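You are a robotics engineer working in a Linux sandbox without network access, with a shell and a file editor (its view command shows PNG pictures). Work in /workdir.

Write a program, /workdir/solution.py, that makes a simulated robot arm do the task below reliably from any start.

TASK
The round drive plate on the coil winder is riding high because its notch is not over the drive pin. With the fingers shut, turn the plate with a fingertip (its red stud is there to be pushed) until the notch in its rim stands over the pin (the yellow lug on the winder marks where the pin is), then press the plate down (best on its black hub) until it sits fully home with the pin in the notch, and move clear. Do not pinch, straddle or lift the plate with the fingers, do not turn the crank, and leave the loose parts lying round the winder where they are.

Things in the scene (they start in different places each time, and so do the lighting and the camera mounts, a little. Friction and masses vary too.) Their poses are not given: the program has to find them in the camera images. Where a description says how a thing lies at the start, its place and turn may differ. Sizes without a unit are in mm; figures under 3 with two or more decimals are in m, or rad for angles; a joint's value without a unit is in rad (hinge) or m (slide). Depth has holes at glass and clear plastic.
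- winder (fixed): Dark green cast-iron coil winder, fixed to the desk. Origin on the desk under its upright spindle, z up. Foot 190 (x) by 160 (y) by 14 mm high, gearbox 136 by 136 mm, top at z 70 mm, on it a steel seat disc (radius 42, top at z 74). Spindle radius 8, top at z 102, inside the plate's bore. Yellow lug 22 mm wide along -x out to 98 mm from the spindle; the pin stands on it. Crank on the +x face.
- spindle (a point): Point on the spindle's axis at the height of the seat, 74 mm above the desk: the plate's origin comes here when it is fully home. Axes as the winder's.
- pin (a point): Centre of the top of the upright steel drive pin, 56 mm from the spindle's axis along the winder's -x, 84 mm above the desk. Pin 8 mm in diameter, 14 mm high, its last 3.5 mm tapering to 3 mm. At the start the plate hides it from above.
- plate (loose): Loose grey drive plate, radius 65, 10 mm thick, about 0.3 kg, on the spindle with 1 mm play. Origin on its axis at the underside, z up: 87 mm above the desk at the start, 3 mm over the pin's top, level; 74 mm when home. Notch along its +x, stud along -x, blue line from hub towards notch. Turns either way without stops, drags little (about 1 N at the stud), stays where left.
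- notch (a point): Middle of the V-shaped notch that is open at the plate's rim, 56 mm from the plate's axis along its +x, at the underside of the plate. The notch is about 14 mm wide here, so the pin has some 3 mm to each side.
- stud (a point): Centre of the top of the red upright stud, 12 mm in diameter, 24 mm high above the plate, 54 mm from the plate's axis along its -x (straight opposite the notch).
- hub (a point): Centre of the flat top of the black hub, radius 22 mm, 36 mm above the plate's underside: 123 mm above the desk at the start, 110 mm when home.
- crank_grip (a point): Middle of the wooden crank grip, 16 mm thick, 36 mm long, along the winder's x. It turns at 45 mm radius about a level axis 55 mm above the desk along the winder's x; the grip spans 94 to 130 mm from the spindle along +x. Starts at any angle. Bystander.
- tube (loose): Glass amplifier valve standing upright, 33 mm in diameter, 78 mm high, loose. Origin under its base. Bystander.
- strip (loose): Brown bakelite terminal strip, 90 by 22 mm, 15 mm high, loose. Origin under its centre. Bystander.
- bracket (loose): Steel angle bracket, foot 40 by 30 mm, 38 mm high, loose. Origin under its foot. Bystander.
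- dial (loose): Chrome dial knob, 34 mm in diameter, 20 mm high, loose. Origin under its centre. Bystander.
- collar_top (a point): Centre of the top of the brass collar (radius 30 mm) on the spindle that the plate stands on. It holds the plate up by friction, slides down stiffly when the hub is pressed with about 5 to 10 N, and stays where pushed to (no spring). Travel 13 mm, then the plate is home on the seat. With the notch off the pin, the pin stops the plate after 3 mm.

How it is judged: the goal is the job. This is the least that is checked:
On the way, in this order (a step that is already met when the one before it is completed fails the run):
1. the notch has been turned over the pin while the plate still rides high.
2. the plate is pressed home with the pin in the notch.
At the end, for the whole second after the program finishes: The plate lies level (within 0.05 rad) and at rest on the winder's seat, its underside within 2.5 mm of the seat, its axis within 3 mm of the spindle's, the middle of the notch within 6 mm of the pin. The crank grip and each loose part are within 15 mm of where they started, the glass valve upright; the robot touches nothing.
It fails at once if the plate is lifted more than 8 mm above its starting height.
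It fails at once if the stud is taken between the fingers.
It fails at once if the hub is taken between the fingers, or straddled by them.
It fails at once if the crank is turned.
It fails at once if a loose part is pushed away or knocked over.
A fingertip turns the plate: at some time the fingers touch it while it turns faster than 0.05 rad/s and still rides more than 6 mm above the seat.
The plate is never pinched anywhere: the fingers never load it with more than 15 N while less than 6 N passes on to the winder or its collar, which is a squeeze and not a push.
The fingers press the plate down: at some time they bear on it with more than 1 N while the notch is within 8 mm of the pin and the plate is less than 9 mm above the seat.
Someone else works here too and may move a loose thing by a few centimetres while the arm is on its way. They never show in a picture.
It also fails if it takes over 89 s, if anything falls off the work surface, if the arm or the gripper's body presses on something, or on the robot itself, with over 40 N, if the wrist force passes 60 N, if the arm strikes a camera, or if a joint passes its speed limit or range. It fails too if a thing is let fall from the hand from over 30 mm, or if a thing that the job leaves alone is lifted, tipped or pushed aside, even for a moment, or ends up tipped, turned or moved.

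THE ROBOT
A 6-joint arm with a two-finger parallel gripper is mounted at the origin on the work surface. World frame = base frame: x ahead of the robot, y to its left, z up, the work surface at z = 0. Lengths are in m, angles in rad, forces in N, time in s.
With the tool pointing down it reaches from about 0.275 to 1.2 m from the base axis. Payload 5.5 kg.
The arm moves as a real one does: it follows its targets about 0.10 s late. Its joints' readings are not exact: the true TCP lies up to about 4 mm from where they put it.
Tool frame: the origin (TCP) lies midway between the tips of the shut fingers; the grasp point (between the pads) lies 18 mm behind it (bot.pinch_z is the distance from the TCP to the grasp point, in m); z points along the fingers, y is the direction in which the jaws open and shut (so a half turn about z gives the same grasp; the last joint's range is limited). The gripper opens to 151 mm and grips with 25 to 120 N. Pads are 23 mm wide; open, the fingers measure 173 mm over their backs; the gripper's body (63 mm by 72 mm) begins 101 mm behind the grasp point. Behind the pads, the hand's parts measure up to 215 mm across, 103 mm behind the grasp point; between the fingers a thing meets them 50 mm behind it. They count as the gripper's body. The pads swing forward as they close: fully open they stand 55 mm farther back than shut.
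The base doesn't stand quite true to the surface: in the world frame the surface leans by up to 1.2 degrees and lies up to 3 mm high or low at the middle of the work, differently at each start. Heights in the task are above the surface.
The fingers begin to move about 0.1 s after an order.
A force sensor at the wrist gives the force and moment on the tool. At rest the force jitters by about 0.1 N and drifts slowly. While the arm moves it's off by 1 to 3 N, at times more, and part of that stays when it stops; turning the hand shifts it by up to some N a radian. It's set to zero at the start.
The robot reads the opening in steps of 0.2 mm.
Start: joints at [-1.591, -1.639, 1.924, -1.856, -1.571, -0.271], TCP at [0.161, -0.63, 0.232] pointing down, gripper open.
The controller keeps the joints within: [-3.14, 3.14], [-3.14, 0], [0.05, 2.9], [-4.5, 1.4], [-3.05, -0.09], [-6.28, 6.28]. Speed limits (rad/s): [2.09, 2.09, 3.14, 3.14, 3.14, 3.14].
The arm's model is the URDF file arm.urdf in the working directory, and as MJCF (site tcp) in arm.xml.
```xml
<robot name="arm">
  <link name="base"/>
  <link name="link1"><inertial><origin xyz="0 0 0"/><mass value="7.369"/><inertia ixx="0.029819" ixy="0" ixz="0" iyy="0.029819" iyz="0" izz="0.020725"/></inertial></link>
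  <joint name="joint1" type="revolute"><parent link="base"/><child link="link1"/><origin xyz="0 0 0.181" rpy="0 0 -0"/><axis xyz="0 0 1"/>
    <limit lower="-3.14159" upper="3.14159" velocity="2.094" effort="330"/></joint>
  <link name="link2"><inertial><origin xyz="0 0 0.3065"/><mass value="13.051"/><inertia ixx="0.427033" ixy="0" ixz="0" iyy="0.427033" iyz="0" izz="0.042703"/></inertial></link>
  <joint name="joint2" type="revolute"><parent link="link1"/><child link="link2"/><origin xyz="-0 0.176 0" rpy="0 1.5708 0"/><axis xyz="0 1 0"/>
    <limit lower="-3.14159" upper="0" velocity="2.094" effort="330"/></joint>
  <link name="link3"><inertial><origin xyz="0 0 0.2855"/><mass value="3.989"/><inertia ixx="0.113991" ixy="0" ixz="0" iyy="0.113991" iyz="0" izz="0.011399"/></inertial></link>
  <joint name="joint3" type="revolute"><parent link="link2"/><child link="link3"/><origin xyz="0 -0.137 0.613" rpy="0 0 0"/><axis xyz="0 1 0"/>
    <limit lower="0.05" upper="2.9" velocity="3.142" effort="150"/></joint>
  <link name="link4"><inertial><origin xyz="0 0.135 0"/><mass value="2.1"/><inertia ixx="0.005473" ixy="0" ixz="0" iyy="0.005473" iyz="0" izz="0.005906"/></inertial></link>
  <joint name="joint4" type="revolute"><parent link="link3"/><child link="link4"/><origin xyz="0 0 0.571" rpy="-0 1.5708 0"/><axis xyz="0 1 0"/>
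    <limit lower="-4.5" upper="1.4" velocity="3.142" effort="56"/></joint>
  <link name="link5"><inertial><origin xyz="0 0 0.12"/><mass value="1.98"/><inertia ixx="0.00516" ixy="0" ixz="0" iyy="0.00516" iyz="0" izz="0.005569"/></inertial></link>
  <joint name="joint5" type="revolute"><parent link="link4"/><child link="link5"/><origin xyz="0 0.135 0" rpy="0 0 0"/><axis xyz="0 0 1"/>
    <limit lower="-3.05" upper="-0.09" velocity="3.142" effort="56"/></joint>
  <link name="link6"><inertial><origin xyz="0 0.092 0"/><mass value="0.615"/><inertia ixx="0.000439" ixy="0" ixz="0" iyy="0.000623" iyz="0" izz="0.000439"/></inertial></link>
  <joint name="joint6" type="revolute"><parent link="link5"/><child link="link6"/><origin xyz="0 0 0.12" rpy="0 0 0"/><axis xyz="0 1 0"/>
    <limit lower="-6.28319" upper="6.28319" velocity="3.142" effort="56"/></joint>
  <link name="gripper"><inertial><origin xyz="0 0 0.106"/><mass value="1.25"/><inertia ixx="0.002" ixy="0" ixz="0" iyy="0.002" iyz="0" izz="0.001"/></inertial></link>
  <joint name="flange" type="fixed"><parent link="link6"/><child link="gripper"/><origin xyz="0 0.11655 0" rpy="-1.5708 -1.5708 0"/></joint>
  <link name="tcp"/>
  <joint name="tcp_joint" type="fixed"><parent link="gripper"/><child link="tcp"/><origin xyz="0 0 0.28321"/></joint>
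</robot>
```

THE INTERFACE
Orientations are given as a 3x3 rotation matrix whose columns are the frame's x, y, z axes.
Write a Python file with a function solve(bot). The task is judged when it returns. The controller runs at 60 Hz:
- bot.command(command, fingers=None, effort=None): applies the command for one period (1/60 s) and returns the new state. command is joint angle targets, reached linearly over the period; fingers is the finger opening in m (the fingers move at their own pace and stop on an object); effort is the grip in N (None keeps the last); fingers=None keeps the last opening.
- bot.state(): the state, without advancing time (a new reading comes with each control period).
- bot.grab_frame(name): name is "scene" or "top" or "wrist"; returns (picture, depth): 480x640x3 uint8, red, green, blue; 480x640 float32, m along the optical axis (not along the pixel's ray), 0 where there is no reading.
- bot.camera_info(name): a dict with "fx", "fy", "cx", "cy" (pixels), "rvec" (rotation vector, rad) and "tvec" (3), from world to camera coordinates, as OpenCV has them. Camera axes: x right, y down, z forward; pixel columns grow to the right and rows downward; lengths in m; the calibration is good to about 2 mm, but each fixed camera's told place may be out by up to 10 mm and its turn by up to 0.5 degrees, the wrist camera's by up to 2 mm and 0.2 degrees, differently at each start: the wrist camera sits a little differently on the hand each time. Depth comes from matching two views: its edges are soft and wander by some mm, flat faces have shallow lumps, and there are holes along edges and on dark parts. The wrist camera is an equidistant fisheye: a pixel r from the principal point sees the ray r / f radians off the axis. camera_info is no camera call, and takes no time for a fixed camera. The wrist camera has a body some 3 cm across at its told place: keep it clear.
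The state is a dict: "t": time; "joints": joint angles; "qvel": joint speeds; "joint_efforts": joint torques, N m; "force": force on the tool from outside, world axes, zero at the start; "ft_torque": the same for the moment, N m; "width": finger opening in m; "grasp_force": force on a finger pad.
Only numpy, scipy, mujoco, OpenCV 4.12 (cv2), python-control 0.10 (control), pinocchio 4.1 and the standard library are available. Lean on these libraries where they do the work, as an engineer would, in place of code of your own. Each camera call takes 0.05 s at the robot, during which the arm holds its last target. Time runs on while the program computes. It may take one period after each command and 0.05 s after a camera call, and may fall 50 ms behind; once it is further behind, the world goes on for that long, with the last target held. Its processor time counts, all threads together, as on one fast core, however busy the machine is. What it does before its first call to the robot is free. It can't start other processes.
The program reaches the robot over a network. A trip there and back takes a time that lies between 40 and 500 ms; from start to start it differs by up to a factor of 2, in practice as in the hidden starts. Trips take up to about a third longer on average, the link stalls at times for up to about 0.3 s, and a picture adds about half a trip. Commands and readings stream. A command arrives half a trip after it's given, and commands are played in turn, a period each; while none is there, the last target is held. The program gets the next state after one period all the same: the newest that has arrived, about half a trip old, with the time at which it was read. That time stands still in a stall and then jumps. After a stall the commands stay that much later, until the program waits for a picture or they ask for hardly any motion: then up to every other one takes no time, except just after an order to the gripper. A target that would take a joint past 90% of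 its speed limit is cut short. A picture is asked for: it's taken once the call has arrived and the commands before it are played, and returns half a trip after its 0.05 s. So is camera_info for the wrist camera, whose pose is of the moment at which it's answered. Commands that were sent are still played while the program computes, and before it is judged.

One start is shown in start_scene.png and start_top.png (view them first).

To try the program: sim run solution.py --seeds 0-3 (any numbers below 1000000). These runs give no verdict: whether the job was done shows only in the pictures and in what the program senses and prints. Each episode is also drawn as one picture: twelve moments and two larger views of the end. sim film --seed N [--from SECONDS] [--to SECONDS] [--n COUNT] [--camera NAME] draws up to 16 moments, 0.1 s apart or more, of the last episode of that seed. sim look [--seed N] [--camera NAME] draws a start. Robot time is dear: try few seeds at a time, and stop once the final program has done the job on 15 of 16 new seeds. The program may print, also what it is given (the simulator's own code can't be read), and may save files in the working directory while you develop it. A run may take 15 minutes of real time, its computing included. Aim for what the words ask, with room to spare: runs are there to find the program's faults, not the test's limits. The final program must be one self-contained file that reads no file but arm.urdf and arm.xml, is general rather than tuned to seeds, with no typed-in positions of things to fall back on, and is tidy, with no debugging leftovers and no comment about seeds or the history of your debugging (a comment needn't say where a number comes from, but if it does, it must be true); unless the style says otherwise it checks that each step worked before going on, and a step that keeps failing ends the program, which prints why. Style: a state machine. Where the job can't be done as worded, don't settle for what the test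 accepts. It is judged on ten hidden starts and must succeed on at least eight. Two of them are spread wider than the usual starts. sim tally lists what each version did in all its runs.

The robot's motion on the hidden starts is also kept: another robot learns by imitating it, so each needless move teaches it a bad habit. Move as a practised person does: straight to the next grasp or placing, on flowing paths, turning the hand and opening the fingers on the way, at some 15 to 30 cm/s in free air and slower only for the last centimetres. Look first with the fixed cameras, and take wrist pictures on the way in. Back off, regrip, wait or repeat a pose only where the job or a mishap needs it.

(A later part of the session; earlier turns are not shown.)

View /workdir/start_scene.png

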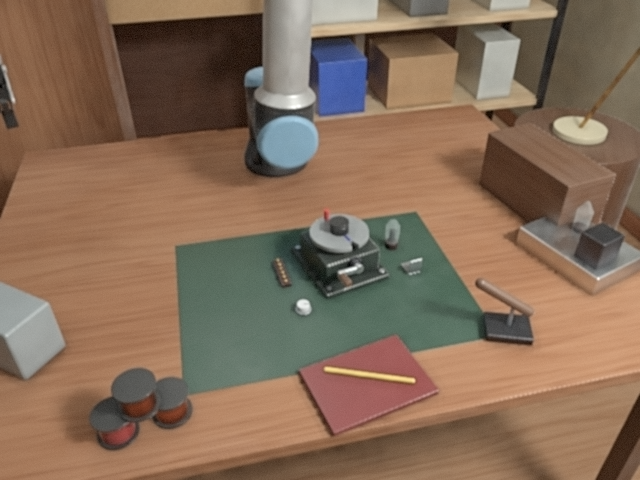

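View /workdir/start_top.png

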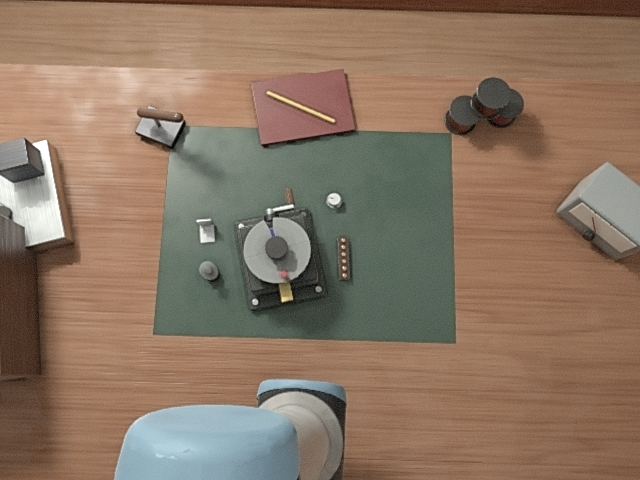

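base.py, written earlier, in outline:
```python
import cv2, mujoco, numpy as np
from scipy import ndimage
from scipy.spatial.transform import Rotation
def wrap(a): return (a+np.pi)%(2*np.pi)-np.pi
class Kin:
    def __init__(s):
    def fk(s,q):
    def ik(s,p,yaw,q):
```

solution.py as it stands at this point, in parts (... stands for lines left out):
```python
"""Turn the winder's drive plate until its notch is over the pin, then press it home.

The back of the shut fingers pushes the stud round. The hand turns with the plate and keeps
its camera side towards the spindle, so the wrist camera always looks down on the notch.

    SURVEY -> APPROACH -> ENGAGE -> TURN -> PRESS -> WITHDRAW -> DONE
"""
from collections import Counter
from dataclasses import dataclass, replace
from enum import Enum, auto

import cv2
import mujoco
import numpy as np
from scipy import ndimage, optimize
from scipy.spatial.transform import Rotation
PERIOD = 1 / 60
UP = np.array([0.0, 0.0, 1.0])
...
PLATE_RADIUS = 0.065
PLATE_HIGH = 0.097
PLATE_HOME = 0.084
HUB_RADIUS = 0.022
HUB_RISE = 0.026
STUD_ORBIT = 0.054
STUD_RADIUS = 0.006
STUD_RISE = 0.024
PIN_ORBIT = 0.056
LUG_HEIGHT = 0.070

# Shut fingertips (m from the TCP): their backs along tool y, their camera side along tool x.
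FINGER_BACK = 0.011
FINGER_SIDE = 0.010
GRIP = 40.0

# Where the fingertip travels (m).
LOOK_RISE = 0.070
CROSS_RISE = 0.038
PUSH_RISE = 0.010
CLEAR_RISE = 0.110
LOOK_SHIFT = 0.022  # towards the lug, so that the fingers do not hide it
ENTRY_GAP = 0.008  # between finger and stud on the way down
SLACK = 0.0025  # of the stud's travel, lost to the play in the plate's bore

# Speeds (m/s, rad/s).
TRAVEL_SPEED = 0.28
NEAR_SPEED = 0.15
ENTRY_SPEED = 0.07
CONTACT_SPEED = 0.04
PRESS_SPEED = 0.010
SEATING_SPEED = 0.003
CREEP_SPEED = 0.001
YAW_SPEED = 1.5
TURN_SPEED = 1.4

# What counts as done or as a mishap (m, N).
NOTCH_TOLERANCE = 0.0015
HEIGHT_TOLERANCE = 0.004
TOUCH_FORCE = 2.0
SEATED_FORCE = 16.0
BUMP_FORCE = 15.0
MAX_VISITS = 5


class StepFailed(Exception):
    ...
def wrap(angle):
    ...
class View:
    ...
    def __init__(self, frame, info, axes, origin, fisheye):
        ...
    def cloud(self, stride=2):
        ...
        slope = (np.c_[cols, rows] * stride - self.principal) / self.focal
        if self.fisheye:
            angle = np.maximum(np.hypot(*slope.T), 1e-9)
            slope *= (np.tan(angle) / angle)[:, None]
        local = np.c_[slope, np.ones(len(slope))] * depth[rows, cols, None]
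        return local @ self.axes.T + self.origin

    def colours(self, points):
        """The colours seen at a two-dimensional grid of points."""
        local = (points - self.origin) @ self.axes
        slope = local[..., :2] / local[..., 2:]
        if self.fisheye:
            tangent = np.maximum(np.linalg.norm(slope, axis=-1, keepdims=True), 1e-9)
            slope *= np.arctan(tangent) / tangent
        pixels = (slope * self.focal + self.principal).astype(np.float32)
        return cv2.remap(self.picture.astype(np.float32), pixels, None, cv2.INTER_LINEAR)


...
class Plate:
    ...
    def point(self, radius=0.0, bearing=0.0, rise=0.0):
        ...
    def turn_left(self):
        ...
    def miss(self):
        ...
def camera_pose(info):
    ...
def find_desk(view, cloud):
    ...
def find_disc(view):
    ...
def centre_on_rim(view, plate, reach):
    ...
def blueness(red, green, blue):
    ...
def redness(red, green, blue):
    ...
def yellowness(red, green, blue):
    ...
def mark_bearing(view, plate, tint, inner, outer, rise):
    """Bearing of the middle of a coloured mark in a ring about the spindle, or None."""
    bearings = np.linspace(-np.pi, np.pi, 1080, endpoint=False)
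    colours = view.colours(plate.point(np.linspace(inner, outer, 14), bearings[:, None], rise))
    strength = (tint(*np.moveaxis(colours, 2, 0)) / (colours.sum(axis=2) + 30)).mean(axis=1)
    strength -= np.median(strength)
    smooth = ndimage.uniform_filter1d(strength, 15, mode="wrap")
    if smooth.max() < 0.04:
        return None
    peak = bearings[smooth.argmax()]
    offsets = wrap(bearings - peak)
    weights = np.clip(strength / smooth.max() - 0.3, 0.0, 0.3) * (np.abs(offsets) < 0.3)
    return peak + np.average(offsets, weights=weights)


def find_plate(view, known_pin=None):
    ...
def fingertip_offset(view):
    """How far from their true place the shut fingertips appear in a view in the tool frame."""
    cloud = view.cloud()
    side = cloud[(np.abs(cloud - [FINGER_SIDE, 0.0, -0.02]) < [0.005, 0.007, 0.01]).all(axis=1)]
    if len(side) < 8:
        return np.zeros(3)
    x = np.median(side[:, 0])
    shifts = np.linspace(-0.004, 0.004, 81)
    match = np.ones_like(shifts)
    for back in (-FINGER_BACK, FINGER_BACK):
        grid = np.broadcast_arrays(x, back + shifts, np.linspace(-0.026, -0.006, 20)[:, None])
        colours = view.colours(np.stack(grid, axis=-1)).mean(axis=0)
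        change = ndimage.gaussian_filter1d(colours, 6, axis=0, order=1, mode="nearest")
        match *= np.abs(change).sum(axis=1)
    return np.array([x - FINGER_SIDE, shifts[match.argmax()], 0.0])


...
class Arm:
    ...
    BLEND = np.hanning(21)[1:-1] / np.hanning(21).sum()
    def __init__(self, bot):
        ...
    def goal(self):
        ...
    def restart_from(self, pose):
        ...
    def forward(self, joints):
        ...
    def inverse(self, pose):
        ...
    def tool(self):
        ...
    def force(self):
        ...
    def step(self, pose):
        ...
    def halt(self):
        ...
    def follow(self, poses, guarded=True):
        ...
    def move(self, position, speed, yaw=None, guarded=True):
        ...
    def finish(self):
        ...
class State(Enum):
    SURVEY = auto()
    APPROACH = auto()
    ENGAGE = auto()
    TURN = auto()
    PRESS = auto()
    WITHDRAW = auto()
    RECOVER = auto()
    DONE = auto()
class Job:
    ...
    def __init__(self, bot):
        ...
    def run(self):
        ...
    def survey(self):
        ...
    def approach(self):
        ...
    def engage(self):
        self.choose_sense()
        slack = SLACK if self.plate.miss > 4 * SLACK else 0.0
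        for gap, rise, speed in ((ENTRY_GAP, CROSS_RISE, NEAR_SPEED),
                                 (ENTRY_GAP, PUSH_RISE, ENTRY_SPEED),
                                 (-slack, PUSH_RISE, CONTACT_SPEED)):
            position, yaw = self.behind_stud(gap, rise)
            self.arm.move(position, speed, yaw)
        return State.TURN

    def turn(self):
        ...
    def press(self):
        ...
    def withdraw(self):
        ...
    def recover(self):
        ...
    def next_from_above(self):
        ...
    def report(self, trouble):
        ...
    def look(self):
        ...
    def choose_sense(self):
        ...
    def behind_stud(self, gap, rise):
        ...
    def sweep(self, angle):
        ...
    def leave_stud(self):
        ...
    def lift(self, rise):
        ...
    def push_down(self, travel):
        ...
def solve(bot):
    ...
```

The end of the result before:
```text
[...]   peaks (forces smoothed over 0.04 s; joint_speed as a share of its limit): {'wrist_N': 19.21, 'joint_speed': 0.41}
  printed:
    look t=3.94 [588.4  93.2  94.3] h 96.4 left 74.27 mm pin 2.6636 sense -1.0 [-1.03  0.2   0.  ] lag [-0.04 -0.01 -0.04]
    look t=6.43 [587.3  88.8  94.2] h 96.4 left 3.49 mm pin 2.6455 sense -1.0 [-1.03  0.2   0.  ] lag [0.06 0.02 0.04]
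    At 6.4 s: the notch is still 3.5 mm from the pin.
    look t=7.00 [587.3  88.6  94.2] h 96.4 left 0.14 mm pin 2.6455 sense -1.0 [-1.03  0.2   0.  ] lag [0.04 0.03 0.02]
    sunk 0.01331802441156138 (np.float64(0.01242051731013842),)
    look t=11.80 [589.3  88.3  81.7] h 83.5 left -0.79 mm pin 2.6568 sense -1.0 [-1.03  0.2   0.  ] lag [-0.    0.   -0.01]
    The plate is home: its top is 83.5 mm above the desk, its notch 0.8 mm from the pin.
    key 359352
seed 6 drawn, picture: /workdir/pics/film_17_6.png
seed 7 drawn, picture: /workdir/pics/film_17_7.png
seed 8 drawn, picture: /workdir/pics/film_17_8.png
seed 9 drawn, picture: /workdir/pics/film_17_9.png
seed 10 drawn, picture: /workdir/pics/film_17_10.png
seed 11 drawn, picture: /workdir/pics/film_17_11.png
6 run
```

```bash
cd /workdir; cat > off2.py <<'E'
import solution as S
from solution import *
import pickle,glob,sys
from base import Kin
np.set_printoptions(precision=2,suppress=True,linewidth=160)
K=Kin();A=[];B=[];rng=np.random.default_rng(0)
q0=[-1.591,-1.6387,1.9242,-1.8563,-1.5708,-0.271];p,R=K.fk(q0)
worst={}
for f in sorted(glob.glob('data/r_*')):
    log,fr,info=pickle.load(open(f,'rb'));a,o=camera_pose(info['wrist']);MA,MO=R.T@a,R.T@(o-p)
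    w=[x for x in fr if x[0]=='wrist'];es=[fingertip_offset(View(x[1],info['wrist'],MA,MO,True)) for x in w];e=es[0]
    L=np.array(log);print(f,(np.array(es)[:,:2]*1e3).T.ravel(),'shut after',np.argmax(L[:,16]<.001)/60)
    P=[];V=[View(fr[0][1],info['top'],*camera_pose(info['top']),False)]
    for x in w:
        pp,RR=K.fk(x[2]['joints']);v=View(x[1],info['wrist'],RR@MA,pp+RR@(MO-e),True);V.append(v);P.append((find_plate(v),RR))
    (p0,R0),(p1,R1)=P[:2];sg=np.sign(p0.turn_left)
    A.append(np.c_[R1[:2,:2]-R0[:2,:2],sg*R1[:2,1],R1[:2,0]]);B.append((p1.centre-p0.centre)[:2]*1e3)
    for i,v in enumerate(V):
        ref=find_plate(v);im=v.picture
        for n,g,of in (('dark',[.4]*3,0),('bright',[1.6]*3,0),('warm',[1.15,1,.75],0),('cool',[.82,1,1.25],0),('haze',[.7]*3,70)):
            v.picture=np.clip(im*np.array(g)+of+rng.normal(0,3,im.shape),0,255).astype('u1')
            try: t=find_plate(v);d=[abs(wrap(t.turn_left-ref.turn_left))*56,np.linalg.norm(t.centre-ref.centre)*1e3]
            except StepFailed as E: print('  ',i,n,E);continue
            k=(n,i>0);worst[k]=np.maximum(worst.get(k,0),d)
A=np.vstack(A);B=np.hstack(B);x=np.linalg.lstsq(A,B,rcond=None)[0];print(x,(B-A@x))
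for k in worst:print(k,worst[k])
E
python3 off2.py
```

```text
data/r_142729.pkl [-0.23 -0.2  -0.19 -0.25 -2.3  -2.6  -2.6  -2.2 ] shut after 1.15
   0 warm the yellow lug cannot be seen
   1 warm the yellow lug cannot be seen
data/r_156263.pkl [ 0.72  0.3   0.28 -1.7  -2.2  -0.8 ] shut after 1.1333333333333333
   0 warm the yellow lug cannot be seen
data/r_289511.pkl [-0.66 -0.54 -0.48 -0.48  0.2  -0.3  -0.3   0.1 ] shut after 1.1666666666666667
   0 warm the yellow lug cannot be seen
data/r_359352.pkl [-1.03 -0.67 -0.8  -0.95  0.2  -0.6  -0.6  -0.3 ] shut after 1.1166666666666667
data/r_433726.pkl [-0.35 -0.03 -0.52 -2.3  -2.2  -2.6 ] shut after 1.15
   0 warm the yellow lug cannot be seen
data/r_448625.pkl [ 0.49  0.65  0.53  0.73 -0.1  -1.3  -1.3  -0.8 ] shut after 1.1166666666666667
   0 warm the yellow lug cannot be seen
data/r_611465.pkl [ 0.06  0.23 -0.02 -1.4  -1.3  -1.8 ] shut after 1.15
data/r_78710.pkl [ 1.48  1.16  1.25  1.25  0.3   0.6   0.5  -0.2 ] shut after 1.1333333333333333
   0 warm the yellow lug cannot be seen
[-1.96 -0.21  0.65  1.41] [-0.83  1.38 -0.39  0.51 -0.03 -0.66  0.07 -1.82  0.65 -0.98 -1.22 -0.68  0.02 -0.12 -0.68 -0.21]
('dark', False) [2.3  0.14]
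('bright', False) [8.21 0.28]
('cool', False) [4.91 0.06]
('haze', False) [2.23 0.08]
('dark', True) [0.44 0.04]
('bright', True) [159.92   0.07]
('cool', True) [0.3  0.06]
('haze', True) [0.42 0.04]
('warm', True) [0.71 0.06]
('warm', False) [0.69 0.06]
```

```bash
cd /workdir; cat > ed.py <<'E'
s=open('solution.py').read()
def r(a,b):
    global s
    assert s.count(a)==1,a
    s=s.replace(a,b)
r("FINGER_SIDE = 0.010\n","FINGER_SIDE = 0.0115\n")
r("SLACK = 0.0025","SLACK = 0.0017")
r("if self.plate.miss > 4 * SLACK","if self.plate.miss > 0.01")
r("< [0.005, 0.007, 0.01]","< [0.006, 0.007, 0.01]")
r('''    def colours(self, points):
        """The colours seen at a two-dimensional grid of points."""
''','''    def pixels(self, points):
''')
r('''        pixels = (slope * self.focal + self.principal).astype(np.float32)
        return cv2.remap(self.picture.astype(np.float32), pixels, None, cv2.INTER_LINEAR)
''','''        return (slope * self.focal + self.principal).astype(np.float32)

    def colours(self, points):
        """The colours seen at a two-dimensional grid of points."""
        return cv2.remap(self.picture.astype(np.float32), self.pixels(points), None, cv2.INTER_LINEAR)

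    def on_surface(self, points):
        """Which of a grid of points lie near the surface seen there, as far as depth can tell."""
        seen = cv2.remap(self.depth, self.pixels(points), None, cv2.INTER_NEAREST)
        return (seen == 0) | (np.abs(seen - (points - self.origin) @ self.axes[:, 2]) < 0.03)
''')
r('''    colours = view.colours(plate.point(np.linspace(inner, outer, 14), bearings[:, None], rise))
''','''    ring = plate.point(np.linspace(inner, outer, 14), bearings[:, None], rise)
    grey = np.median(view.colours(plate.point(0.045, bearings[:, None])), axis=(0, 1)) + 1.0
    colours = view.colours(ring) * grey.mean() / grey
''')
r('''mode="wrap")
''','''mode="wrap")
    smooth *= view.on_surface(ring).mean(axis=1) > 0.5
''')
r("smooth.max() < 0.04","smooth.max() < 0.03")
open('solution.py','w').write(s)
E
python3 ed.py; python3 off2.py
cat > off3.py <<'E'
import solution as S
from solution import *
import pickle,glob
from base import Kin
np.set_printoptions(precision=2,suppress=True,linewidth=160)
K=Kin();p,R=K.fk([-1.591,-1.6387,1.9242,-1.8563,-1.5708,-0.271]);VS=[]
for f in sorted(glob.glob('data/r_*')):
    log,fr,info=pickle.load(open(f,'rb'));a,o=camera_pose(info['wrist'])
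    VS.append([View(x[1],info['wrist'],R.T@a,R.T@(o-p),True) for x in fr[1:]])
for b in (10,10.3,10.6,11,11.3):
    S.FINGER_BACK=b/1e3;E=[np.array([fingertip_offset(v)[1]*1e3 for v in V]) for V in VS];print(b,np.mean([e.std() for e in E]),*E)
E
python3 off3.py
```

```text
data/r_142729.pkl [-1.73 -1.7  -1.69 -1.75 -2.3  -2.6  -2.6  -2.2 ] shut after 1.15
data/r_156263.pkl [-0.78 -1.2  -1.22 -1.7  -2.2  -0.8 ] shut after 1.1333333333333333
data/r_289511.pkl [-2.16 -2.04 -1.98 -1.98  0.2  -0.3  -0.3   0.1 ] shut after 1.1666666666666667
data/r_359352.pkl [-2.53 -2.17 -2.3  -2.45  0.2  -0.6  -0.6  -0.3 ] shut after 1.1166666666666667
data/r_433726.pkl [-1.85 -1.53 -2.02 -2.3  -2.2  -2.6 ] shut after 1.15
data/r_448625.pkl [-1.01 -0.85 -0.97 -0.77 -0.1  -1.3  -1.3  -0.8 ] shut after 1.1166666666666667
data/r_611465.pkl [-1.44 -1.27 -1.52 -1.4  -1.3  -1.8 ] shut after 1.15
data/r_78710.pkl [-0.02 -0.34 -0.25 -0.25  0.3   0.6   0.5  -0.2 ] shut after 1.1333333333333333
[-0.46 -0.21  0.65  1.41] [-0.83  1.38 -0.39  0.51 -0.03 -0.66  0.07 -1.82  0.65 -0.98 -1.22 -0.68  0.02 -0.12 -0.68 -0.21]
('dark', False) [2.66 0.14]
('bright', False) [7.06 0.28]
('warm', False) [3.75 0.06]
('cool', False) [0.48 0.06]
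('haze', False) [2.19 0.08]
('dark', True) [0.46 0.04]
('bright', True) [0.59 0.07]
('warm', True) [0.4  0.06]
('cool', True) [0.26 0.06]
('haze', True) [0.41 0.04]
10 0.29105408496357693 [-2.9 -1.9 -1.9 -2.1] [-1.  -2.  -1.6] [-0.5 -1.2 -0.3 -0.7] [ 0.2 -0.7 -0.7 -0.2] [-1.6 -2.2 -2.4] [-0.1 -0.4 -0.4 -0.6] [-1.4 -1.3 -1.6] [-0.5 -0.2 -0.2 -0.1]
10.3 0.42728537687442203 [-2.9 -1.8 -1.8 -2.2] [-0.9 -2.  -1.6] [-0.5 -1.1 -1.1 -0.7] [ 0.2 -0.6 -0.6 -0.3] [-1.6 -1.4 -2.5] [-0.1 -1.  -1.  -0.6] [-0.6 -0.5 -1.7] [-0.5  0.7  0.7 -0.2]
10.6 0.38643051895449376 [-3.  -2.7 -2.7 -2.2] [-1.8 -2.  -1.7] [ 0.3 -1.1 -1.1 -0.8] [ 0.2 -0.6 -0.6 -0.3] [-1.5 -1.4 -2.5] [-0.1 -1.1 -1.1 -0.7] [-0.6 -0.5 -1.7] [ 0.3  0.6  0.6 -0.2]
11 0.3123132675910345 [-2.3 -2.6 -2.6 -2.2] [-1.7 -2.2 -0.8] [ 0.2 -0.3 -0.3  0.1] [ 0.2 -0.6 -0.6 -0.3] [-2.3 -2.2 -2.6] [-0.1 -1.3 -1.3 -0.8] [-1.4 -1.3 -1.8] [ 0.3  0.6  0.5 -0.2]
11.3 0.48664622691193105 [-2.3 -2.5 -2.5 -2.2] [-1.6 -1.3 -1. ] [ 0.3 -0.4 -0.3  0. ] [-0.7  1.7  0.2 -0.2] [-2.2 -2.1 -1.8] [-0.1 -2.  -2.   0.1] [-1.4 -1.3 -0.9] [-1.8  0.6  0.5 -0.2]
```

```bash
cd /workdir; sed -i 's/^NOTCH_TOLERANCE = 0.0015/NOTCH_TOLERANCE = 0.0018/' solution.py
cat solution.py rec.txt > dev_over.py; echo "SLACK=0.008" >> dev_over.py
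cat solution.py rec.txt > dev_block.py; cat >> dev_block.py <<'E'
_turn=Job.turn
def turn(s):
    if not hasattr(s,'once'):
        s.once=1; s.sweep(s.plate.turn_left-s.sense*.3); s.look(); return State.PRESS
    return _turn(s)
Job.turn=turn
E
sim run dev_over.py --seeds 4; sim run dev_block.py --seeds 0; sed -n '/^class State/,$p' solution.py
```

```text
seed 4: ran (15.44 s, 0.26 s of it while the program computed)
  peaks (forces smoothed over 0.04 s; joint_speed as a share of its limit): {'wrist_N': 22.06, 'joint_speed': 0.42}
  printed:
    look t=3.88 [530.3  51.1  99.7] h 96.2 left 86.67 mm pin 2.7175 sense -1.0 [-0.78 -0.6   0.  ] lag [-0.02  0.04 -0.04]
    look t=6.86 [528.9  49.6  99.4] h 96.2 left -4.77 mm pin 2.6917 sense -1.0 [-0.78 -0.6   0.  ] lag [0.05 0.01 0.02]
    At 6.9 s: the notch is still 4.8 mm from the pin.
    look t=8.63 [529.6  49.9  99.4] h 96.3 left 2.42 mm pin 2.7200 sense 1.0 [-0.78 -0.6   0.  ] lag [-0.01 -0.03 -0.01]
    At 8.6 s: the notch is still 2.4 mm from the pin.
    look t=9.23 [529.8  50.3  99.4] h 96.3 left 0.53 mm pin 2.7237 sense 1.0 [-0.78 -0.6   0.  ] lag [-0.03 -0.02 -0.02]
    sunk 0.01316038480897852 (np.float64(0.01228570875191519),)
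    look t=14.04 [531.2  49.8  86.9] h 83.4 left 0.51 mm pin 2.7242 sense 1.0 [-0.78 -0.6   0.  ] lag [-0. -0. -0.]
    The plate is home: its top is 83.4 mm above the desk, its notch 0.5 mm from the pin.
    key 516808
seed 4 drawn, picture: /workdir/pics/film_18_4.png
1 run
seed 0: ran (21.57 s, 0.17 s of it while the program computed)
  peaks (forces smoothed over 0.04 s; joint_speed as a share of its limit): {'wrist_N': 33.62, 'joint_speed': 0.46}
  printed:
    look t=3.24 [532.  -39.1 103.7] h 95.6 left 112.37 mm pin 2.6431 sense 1.0 [-1.04 -0.9   0.  ] lag [-0.02  0.06 -0.01]
    look t=6.04 [533.8 -38.7 102.8] h 95.6 left 17.20 mm pin 2.6621 sense 1.0 [-1.04 -0.9   0.  ] lag [-0.04  0.   -0.03]
    sunk 0.008851346020357254 (np.float64(0.011557694565994175),)
    look t=10.33 [531.7 -37.7  96.6] h 88.2 left 17.38 mm pin 2.6495 sense 1.0 [-1.04 -0.9   0.  ] lag [-0.    0.01  0.01]
    At 10.3 s: the plate still rides high.
    look t=12.46 [532.9 -39.   91. ] h 83.8 left -2.83 mm pin 2.6527 sense 1.0 [-1.04 -0.9   0.  ] lag [-0.04 -0.03 -0.02]
    At 12.5 s: the notch is still 2.8 mm from the pin.
    look t=14.18 [532.9 -38.8  91. ] h 83.8 left 2.01 mm pin 2.6339 sense -1.0 [-1.04 -0.9   0.  ] lag [ 0.01  0.02 -0.02]
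    At 14.2 s: the notch is still 2.0 mm from the pin.
    look t=14.77 [532.7 -39.1  91. ] h 83.8 left 0.53 mm pin 2.6319 sense -1.0 [-1.04 -0.9   0.  ] lag [-0.02  0.04 -0.03]
    sunk 0.001309304736150485 (np.float64(-0.00020833078596126098),)
    look t=20.16 [533.  -39.7  91.1] h 82.8 left 0.01 mm pin 2.6394 sense -1.0 [-1.04 -0.9   0.  ] lag [ 0.   -0.01  0.01]
    The plate is home: its top is 82.8 mm above the desk, its notch 0.0 mm from the pin.
    key 127928
seed 0 drawn, picture: /workdir/pics/film_19_0.png
1 run
class State(Enum):
    SURVEY = auto()
    APPROACH = auto()
    ENGAGE = auto()
    TURN = auto()
    PRESS = auto()
    WITHDRAW = auto()
    RECOVER = auto()
    DONE = auto()


class Job:
    """Each state is a method that acts, checks the outcome and returns the next state."""

    def __init__(self, bot):
        self.bot = bot
        self.arm = Arm(bot)
        self.plate = None
        self.sense = 0.0
        self.felt_seat = False
        self.trouble = ""
        self.wrist_info = bot.camera_info("wrist")
        tool_axes, tool_position = self.arm.tool()
        axes, origin = camera_pose(self.wrist_info)
        self.mount_axes = tool_axes.T @ axes
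        self.mount_origin = tool_axes.T @ (origin - tool_position)
        self.mount_error = None

    def run(self):
        state, visits = State.SURVEY, Counter()
        while state is not State.DONE:
            visits[state] += 1
            if visits[state] > MAX_VISITS:
                print(f"Gave up at {state.name}: {self.trouble}.")
                if self.plate is not None:
                    self.lift(CLEAR_RISE)
                return
            try:
                state = getattr(self, state.name.lower())()
            except StepFailed as failure:
                self.arm.halt()
                self.report(str(failure))
                state = State.SURVEY if self.plate is None else State.RECOVER
        print(f"The plate is home: its top is {self.plate.height * 1000:.1f} mm above the desk, "
              f"its notch {self.plate.miss * 1000:.1f} mm from the pin.")

    def survey(self):
        info = self.bot.camera_info("top")
        self.plate = find_plate(View(self.bot.grab_frame("top"), info, *camera_pose(info), False))
        return State.APPROACH

    def approach(self):
        self.choose_sense()
        position, yaw = self.behind_stud(ENTRY_GAP, LOOK_RISE)
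        position += self.plate.point(LOOK_SHIFT, self.plate.pin) - self.plate.centre
        self.arm.move(position, TRAVEL_SPEED, yaw)
        self.look()
        return self.next_from_above()

    def engage(self):
        self.choose_sense()
        slack = SLACK if self.plate.miss > 0.01 else 0.0
        for gap, rise, speed in ((ENTRY_GAP, CROSS_RISE, NEAR_SPEED),
                                 (ENTRY_GAP, PUSH_RISE, ENTRY_SPEED),
                                 (-slack, PUSH_RISE, CONTACT_SPEED)):
            position, yaw = self.behind_stud(gap, rise)
            self.arm.move(position, speed, yaw)
        return State.TURN

    def turn(self):
        self.sweep(self.sense * (self.sense * self.plate.turn_left % (2 * np.pi)))
        self.look()
        if self.plate.miss < NOTCH_TOLERANCE:
            return State.PRESS
        self.report(f"the notch is still {self.plate.miss * 1000:.1f} mm from the pin")
        position, _ = self.behind_stud(0.0, PUSH_RISE)
        at_stud = np.linalg.norm(position - self.arm.goal[:3]) < 0.75 * ENTRY_GAP
        if at_stud and self.sense * self.plate.turn_left > 0:
            return State.TURN
        self.leave_stud()
        return State.ENGAGE

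    def press(self):
        self.leave_stud()
        self.arm.move(self.plate.point(rise=CROSS_RISE), NEAR_SPEED)
        self.arm.move(self.plate.point(rise=HUB_RISE + 0.005), ENTRY_SPEED)
        travel = self.plate.height - PLATE_HOME
        sunk = self.push_down(travel)
        self.felt_seat = sunk > travel - HEIGHT_TOLERANCE
        if not self.felt_seat:
            raise StepFailed(f"the plate stuck after {sunk * 1000:.1f} mm")
        return State.WITHDRAW

    def withdraw(self):
        self.lift(CLEAR_RISE)
        self.look()
        if self.plate.height > PLATE_HOME + HEIGHT_TOLERANCE:
            self.felt_seat = False
            self.report("the plate still rides high")
            return self.next_from_above()
        return State.DONE

    def recover(self):
        if self.felt_seat:
            return State.WITHDRAW
        self.lift(CLEAR_RISE)
        self.look()
        return self.next_from_above()

    def next_from_above(self):
        return State.PRESS if self.plate.miss < NOTCH_TOLERANCE else State.ENGAGE

    def report(self, trouble):
        self.trouble = trouble
        print(f"At {self.bot.state()['t']:.1f} s: {trouble}.")

    def look(self):
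        """Come to rest and measure the plate with the wrist camera."""
        self.arm.finish()
        frame = self.bot.grab_frame("wrist")
        if self.mount_error is None:
            self.mount_error = fingertip_offset(
                View(frame, self.wrist_info, self.mount_axes, self.mount_origin, True))
        axes, position = self.arm.tool()
        origin = position + axes @ (self.mount_origin - self.mount_error)
        view = View(frame, self.wrist_info, axes @ self.mount_axes, origin, True)
        self.plate = find_plate(view, self.plate.pin)

    def choose_sense(self):
        """Take the shorter way round; near a half turn, keep to the way already chosen."""
        if self.sense == 0.0 or abs(self.plate.turn_left) < 0.9 * np.pi:
            self.sense = np.copysign(1.0, self.plate.turn_left)

    def behind_stud(self, gap, rise):
        """Position and yaw at which the back of a finger faces the stud across a gap."""
        bearing = self.plate.notch + np.pi - self.sense * gap / STUD_ORBIT
        behind = self.sense * (STUD_RADIUS + FINGER_BACK)
        position = self.plate.point(np.hypot(STUD_ORBIT, behind),
                                    bearing - np.arctan2(behind, STUD_ORBIT), rise)
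        return position, bearing + np.pi

    def sweep(self, angle):
        """Carry the hand round the spindle."""
        start = self.arm.goal
        angles = np.linspace(0.0, angle, int(abs(angle) / TURN_SPEED / PERIOD) + 2)[1:]
        turns = Rotation.from_rotvec(np.outer(angles, self.plate.axes[:, 2]))
        positions = self.plate.centre + turns.apply(start[:3] - self.plate.centre)
        self.arm.follow(np.c_[positions, start[3] + angles])

    def leave_stud(self):
        """If the fingertip is down beside the stud, ease off it and rise above the hub."""
        if self.arm.goal[2] < self.plate.point(rise=HUB_RISE)[2]:
            position, _ = self.behind_stud(ENTRY_GAP / 2, CROSS_RISE)
            self.arm.move(position, NEAR_SPEED)

    def lift(self, rise):
        climb = max(self.plate.point(rise=rise)[2] - self.arm.goal[2], 0.0)
        self.arm.move(self.arm.goal[:3] + climb * UP, NEAR_SPEED, guarded=False)
        self.arm.follow([self.arm.goal] * len(Arm.BLEND), guarded=False)

    def push_down(self, travel):
        """Press on the hub until it stands firm, and return how far it sank.

        The readings come late, so near the seat the set point keeps only a little ahead of them.
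        """
        axis = self.plate.axes[:, 2]
        hub_level = self.plate.point(rise=HUB_RISE)[2]
        free_forces, touch_level = [self.arm.force()[2]], hub_level
        for _ in range(int(15.0 / PERIOD)):
            level = self.arm.tool()[1][2]
            if level > hub_level + HEIGHT_TOLERANCE:
                free_forces.append(self.arm.force()[2])
            load = self.arm.force()[2] - np.median(free_forces[-20:])
            if load < TOUCH_FORCE and level > hub_level - HEIGHT_TOLERANCE:
                touch_level = min(level, hub_level + HEIGHT_TOLERANCE)
            if load > SEATED_FORCE:
                self.arm.halt()
                return touch_level - level
            seat_level = touch_level - travel
            if self.arm.goal[2] > seat_level + 0.0005:
                speed = PRESS_SPEED
            elif self.arm.goal[2] > min(level, seat_level) - 0.0014:
                speed = SEATING_SPEED
            else:
                speed = CREEP_SPEED
            if self.arm.goal[2] < seat_level - 0.008:
                break
            self.arm.step(self.arm.goal - np.r_[axis, 0.0] * speed * PERIOD)
        raise StepFailed("the plate did not come to a firm stop")


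def solve(bot):
    Job(bot).run()
```

```bash
cd /workdir; cat > ed.py <<'E'
s=open('solution.py').read()
def r(a,b):
    global s
    assert s.count(a)==1,a
    s=s.replace(a,b)
a=s.index("        self.felt_seat = sunk >");b=s.index("    def report(")
s=s[:a]+'''        if sunk < travel - HOME_TOLERANCE:
            raise StepFailed(f"the plate stuck after {sunk * 1000:.1f} mm")
        return State.WITHDRAW

    def withdraw(self):
        self.lift()
        self.look()
        if self.plate.height < PLATE_HOME + HOME_TOLERANCE and self.plate.miss < NOTCH_ROOM:
            return State.DONE
        if not self.trouble:
            self.report("the plate is not home after the press")
        return self.next_from_above()

    def next_from_above(self):
        return State.PRESS if self.plate.miss < NOTCH_TOLERANCE else State.ENGAGE

'''+s[b:]
r("        self.felt_seat = False\n","")
r("""mm")
        return State.WITHDRAW""","""mm")
        self.trouble = ""
        return State.WITHDRAW""")
r("    RECOVER = auto()\n","")
r("State.RECOVER","State.WITHDRAW")
r("self.lift(CLEAR_RISE)","self.lift()")
r("""    def lift(self, rise):
        climb = max(self.plate.point(rise=rise)""","""    def lift(self):
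        \"\"\"Rise straight up, clear of the winder.\"\"\"
        climb = max(self.plate.point(rise=CLEAR_RISE)""")
r("HEIGHT_TOLERANCE = 0.004\n","NOTCH_ROOM = 0.004\nHOME_TOLERANCE = 0.002\nTOUCH_WINDOW = 0.004\n")
s=s.replace("HEIGHT_TOLERANCE","TOUCH_WINDOW")
r("WITHDRAW -> DONE\n","WITHDRAW -> DONE\n\nAfter a mishap the arm withdraws, looks again and takes up the job from what it sees.\n")
open('solution.py','w').write(s)
E
python3 ed.py; python3 -c "import solution"; sim run solution.py --seeds 100-107
```

```text
seed 100: ran (11.98 s, 0.05 s of it while the program computed)
  peaks (forces smoothed over 0.04 s; joint_speed as a share of its limit): {'wrist_N': 31.08, 'joint_speed': 0.42}
  printed:
    The plate is home: its top is 83.6 mm above the desk, its notch 0.7 mm from the pin.
seed 101: ran (13.8 s)
  peaks (forces smoothed over 0.04 s; joint_speed as a share of its limit): {'wrist_N': 26.82, 'joint_speed': 0.48}
  printed:
    At 7.0 s: the notch is still 2.1 mm from the pin.
    The plate is home: its top is 83.3 mm above the desk, its notch 1.2 mm from the pin.
seed 102: ran (13.31 s)
  peaks (forces smoothed over 0.04 s; joint_speed as a share of its limit): {'wrist_N': 29.5, 'joint_speed': 0.49}
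  printed:
    The plate is home: its top is 83.6 mm above the desk, its notch 0.0 mm from the pin.
seed 103: ran (11.78 s, 0.05 s of it while the program computed)
  peaks (forces smoothed over 0.04 s; joint_speed as a share of its limit): {'wrist_N': 19.29, 'joint_speed': 0.41}
  printed:
    The plate is home: its top is 83.6 mm above the desk, its notch 0.4 mm from the pin.
seed 104: ran (13.87 s)
  peaks (forces smoothed over 0.04 s; joint_speed as a share of its limit): {'wrist_N': 22.49, 'joint_speed': 0.47}
  printed:
    The plate is home: its top is 83.4 mm above the desk, its notch 0.7 mm from the pin.
seed 105: ran (13.79 s)
  peaks (forces smoothed over 0.04 s; joint_speed as a share of its limit): {'wrist_N': 28.27, 'joint_speed': 0.49}
  printed:
    The plate is home: its top is 83.2 mm above the desk, its notch 0.8 mm from the pin.
seed 106: ran (12.57 s, 0.05 s of it while the program computed)
  peaks (forces smoothed over 0.04 s; joint_speed as a share of its limit): {'wrist_N': 24.37, 'joint_speed': 0.45}
  printed:
    The plate is home: its top is 83.3 mm above the desk, its notch 0.9 mm from the pin.
seed 107: ran (11.07 s)
  peaks (forces smoothed over 0.04 s; joint_speed as a share of its limit): {'wrist_N': 24.7, 'joint_speed': 0.56}
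  printed:
    The plate is home: its top is 83.7 mm above the desk, its notch 0.5 mm from the pin.
seed 100 drawn, picture: /workdir/pics/film_27_100.png
seed 101 drawn, picture: /workdir/pics/film_27_101.png
seed 102 drawn, picture: /workdir/pics/film_27_102.png
seed 103 drawn, picture: /workdir/pics/film_27_103.png
seed 104 drawn, picture: /workdir/pics/film_27_104.png
seed 105 drawn, picture: /workdir/pics/film_27_105.png
seed 106 drawn, picture: /workdir/pics/film_27_106.png
seed 107 drawn, picture: /workdir/pics/film_27_107.png
8 run
```

```bash
cd /workdir; sim film --seed 101 --from 3.3 --to 9.3 --n 16 --camera wrist; sim run solution.py --seeds 108-115; ls pics | tail -30
```

```text
picture: /workdir/pics/part_0_101.png
seed 108: ran (11.62 s)
  peaks (forces smoothed over 0.04 s; joint_speed as a share of its limit): {'wrist_N': 27.21, 'joint_speed': 0.4}
  printed:
    The plate is home: its top is 83.0 mm above the desk, its notch 0.1 mm from the pin.
seed 109: ran (13.38 s)
  peaks (forces smoothed over 0.04 s; joint_speed as a share of its limit): {'wrist_N': 25.72, 'joint_speed': 0.5}
  printed:
    The plate is home: its top is 83.5 mm above the desk, its notch 0.3 mm from the pin.
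seed 110: ran (12.37 s)
  peaks (forces smoothed over 0.04 s; joint_speed as a share of its limit): {'wrist_N': 27.15, 'joint_speed': 0.44}
  printed:
    The plate is home: its top is 83.7 mm above the desk, its notch 0.5 mm from the pin.
seed 111: ran (11.06 s)
  peaks (forces smoothed over 0.04 s; joint_speed as a share of its limit): {'wrist_N': 22.73, 'joint_speed': 0.64}
  printed:
    The plate is home: its top is 83.5 mm above the desk, its notch 0.7 mm from the pin.
seed 112: ran (13.03 s)
  peaks (forces smoothed over 0.04 s; joint_speed as a share of its limit): {'wrist_N': 20.48, 'joint_speed': 0.44}
  printed:
    The plate is home: its top is 83.6 mm above the desk, its notch 0.8 mm from the pin.
seed 113: ran (11.54 s)
  peaks (forces smoothed over 0.04 s; joint_speed as a share of its limit): {'wrist_N': 26.85, 'joint_speed': 0.46}
  printed:
    The plate is home: its top is 84.0 mm above the desk, its notch 0.2 mm from the pin.
seed 114: ran (12.78 s)
  peaks (forces smoothed over 0.04 s; joint_speed as a share of its limit): {'wrist_N': 22.98, 'joint_speed': 0.47}
  printed:
    The plate is home: its top is 83.5 mm above the desk, its notch 0.3 mm from the pin.
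seed 115: ran (12.34 s)
  peaks (forces smoothed over 0.04 s; joint_speed as a share of its limit): {'wrist_N': 29.26, 'joint_speed': 0.49}
  printed:
    The plate is home: its top is 83.8 mm above the desk, its notch 0.0 mm from the pin.
seed 108 drawn, picture: /workdir/pics/film_35_108.png
seed 109 drawn, picture: /workdir/pics/film_35_109.png
seed 110 drawn, picture: /workdir/pics/film_35_110.png
seed 111 drawn, picture: /workdir/pics/film_35_111.png
seed 112 drawn, picture: /workdir/pics/film_35_112.png
seed 113 drawn, picture: /workdir/pics/film_35_113.png
seed 114 drawn, picture: /workdir/pics/film_35_114.png
seed 115 drawn, picture: /workdir/pics/film_35_115.png
8 run
film_11_1.png
film_11_2.png
film_17_10.png
film_17_11.png
film_17_6.png
film_17_7.png
film_17_8.png
film_17_9.png
film_18_4.png
film_19_0.png
film_27_100.png
film_27_101.png
film_27_102.png
film_27_103.png
film_27_104.png
film_27_105.png
film_27_106.png
film_27_107.png
film_35_108.png
film_35_109.png
film_35_110.png
film_35_111.png
film_35_112.png
film_35_113.png
film_35_114.png
film_35_115.png
film_9_1.png
film_9_2.png
film_9_3.png
part_0_101.png
```

```bash
cd /workdir; python3 -c "
import cv2,glob,numpy as np
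fs=sorted(glob.glob('pics/film_27_*')+glob.glob('pics/film_35_*'))
t=[cv2.resize(cv2.imread(f)[770:970,180:420],None,fx=2,fy=2,interpolation=cv2.INTER_CUBIC) for f in fs]
cv2.imwrite('a.png',np.vstack([np.hstack(t[i:i+4]) for i in range(0,16,4)]))"; sim tally; sed -n 1,70p solution.py; python3 -m pyflakes solution.py
```

View /workdir/a.png

View /workdir/pics/part_0_101.png

```text
version 1, probe0.py: 6 runs, on seeds 0-5; peak wrist force 0 N, highest fall 0 mm, largest shift of a thing to be left alone 0 mm
version 2, probe1.py: 3 runs, on seeds 1-3; peak wrist force 1 N, highest fall 0 mm, largest shift of a thing to be left alone 0 mm
version 3, dev.py: 2 runs, on seeds 1-2; peak wrist force 27 N, highest fall 0 mm, largest shift of a thing to be left alone 0 mm
version 4, dev.py: 6 runs, on seeds 6-11; peak wrist force 29 N, highest fall 0 mm, largest shift of a thing to be left alone 0 mm
version 5, dev_over.py: 1 runs, on seeds 4; peak wrist force 22 N, highest fall 0 mm, largest shift of a thing to be left alone 0 mm
version 6, dev_block.py: 1 runs, on seeds 0; peak wrist force 34 N, highest fall 0 mm, largest shift of a thing to be left alone 0 mm
version 7, solution.py as it stands: 16 runs, on seeds 100-115; peak wrist force 31 N, highest fall 0 mm, largest shift of a thing to be left alone 0 mm
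"""Turn the winder's drive plate until its notch is over the pin, then press it home.

The back of the shut fingers pushes the stud round. The hand turns with the plate and keeps
its camera side towards the spindle, so the wrist camera always looks down on the notch.

    SURVEY -> APPROACH -> ENGAGE -> TURN -> PRESS -> WITHDRAW -> DONE

After a mishap the arm withdraws, looks again and takes up the job from what it sees.
"""
from collections import Counter
from dataclasses import dataclass, replace
from enum import Enum, auto

import cv2
import mujoco
import numpy as np
from scipy import ndimage, optimize
from scipy.spatial.transform import Rotation

PERIOD = 1 / 60
UP = np.array([0.0, 0.0, 1.0])

# Winder and plate (m). Heights are above the desk, rises above the plate's top face.
PLATE_RADIUS = 0.065
PLATE_HIGH = 0.097
PLATE_HOME = 0.084
HUB_RADIUS = 0.022
HUB_RISE = 0.026
STUD_ORBIT = 0.054
STUD_RADIUS = 0.006
STUD_RISE = 0.024
PIN_ORBIT = 0.056
LUG_HEIGHT = 0.070

# Shut fingertips (m from the TCP): their backs along tool y, their camera side along tool x.
FINGER_BACK = 0.011
FINGER_SIDE = 0.0115
GRIP = 40.0

# Where the fingertip travels (m).
LOOK_RISE = 0.070
CROSS_RISE = 0.038
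PUSH_RISE = 0.010
CLEAR_RISE = 0.110
LOOK_SHIFT = 0.022  # towards the lug, so that the fingers do not hide it
ENTRY_GAP = 0.008  # between finger and stud on the way down
SLACK = 0.0017  # of the stud's travel, lost to the play in the plate's bore

# Speeds (m/s, rad/s).
TRAVEL_SPEED = 0.28
NEAR_SPEED = 0.15
ENTRY_SPEED = 0.07
CONTACT_SPEED = 0.04
PRESS_SPEED = 0.010
SEATING_SPEED = 0.003
CREEP_SPEED = 0.001
YAW_SPEED = 1.5
TURN_SPEED = 1.4

# What counts as done or as a mishap (m, N).
NOTCH_TOLERANCE = 0.0018
NOTCH_ROOM = 0.004
HOME_TOLERANCE = 0.002
TOUCH_WINDOW = 0.004
TOUCH_FORCE = 2.0
SEATED_FORCE = 16.0
BUMP_FORCE = 15.0
MAX_VISITS = 5
```

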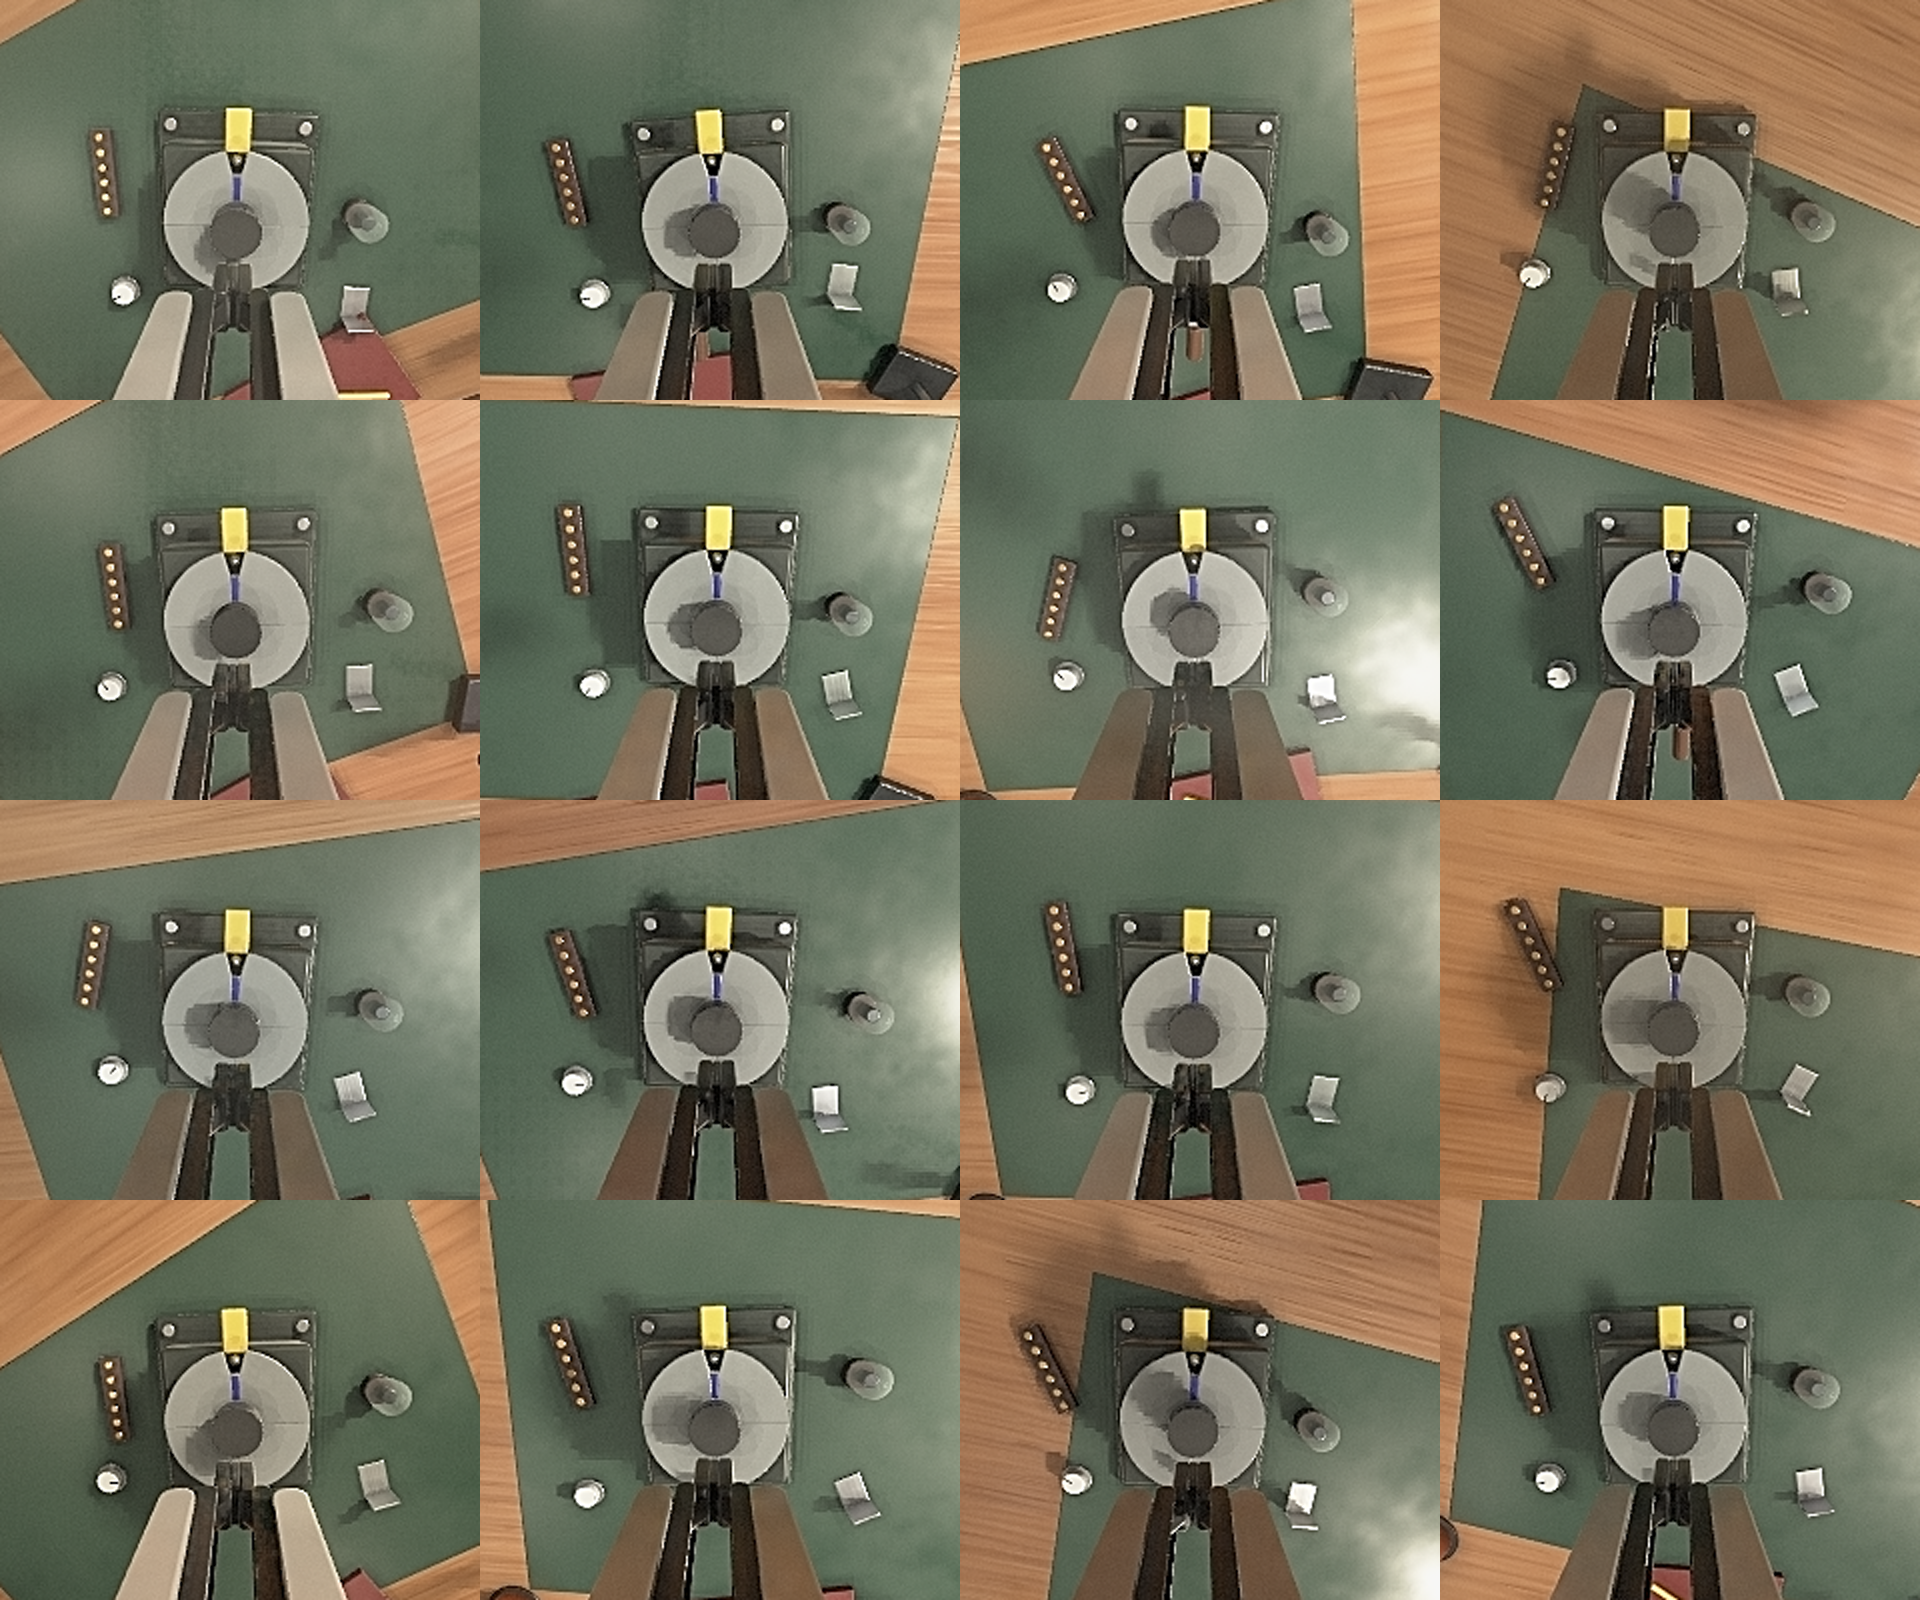

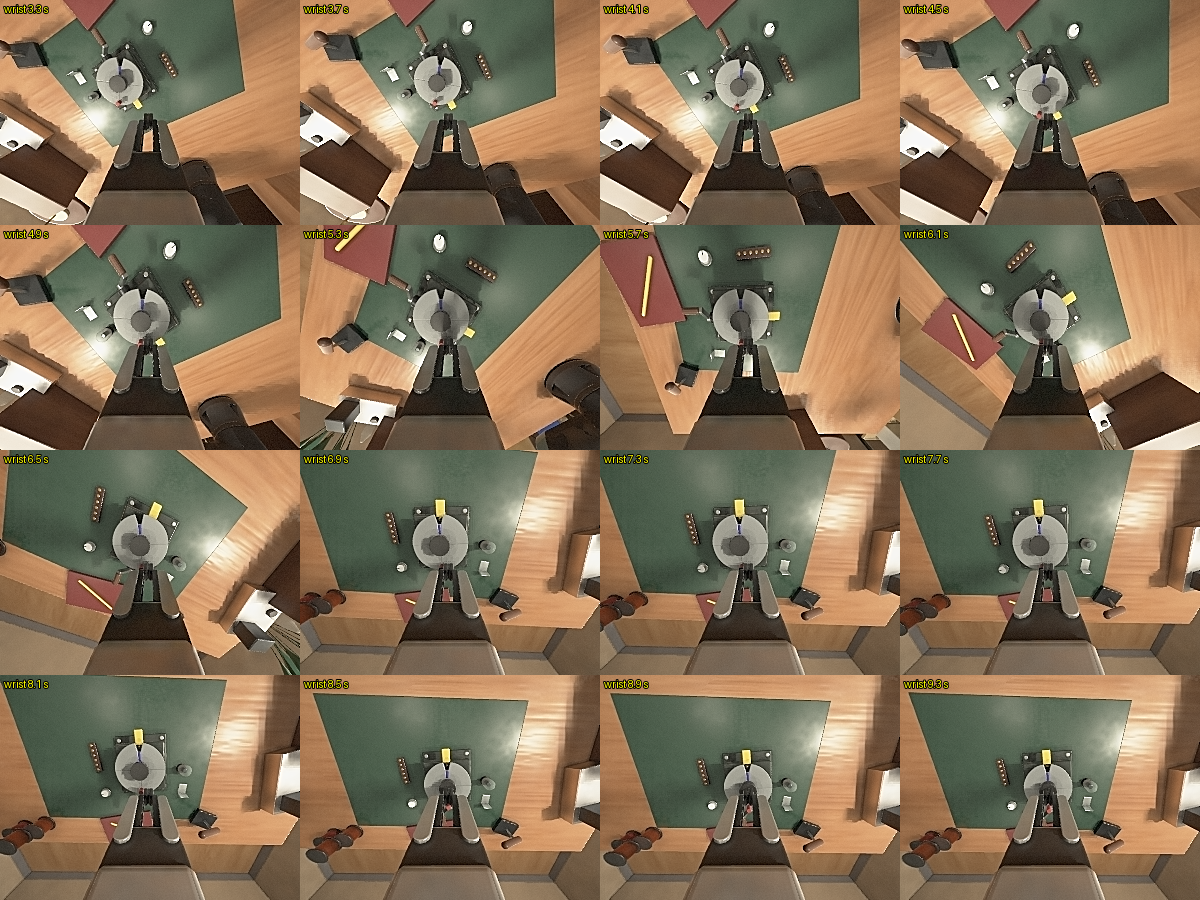

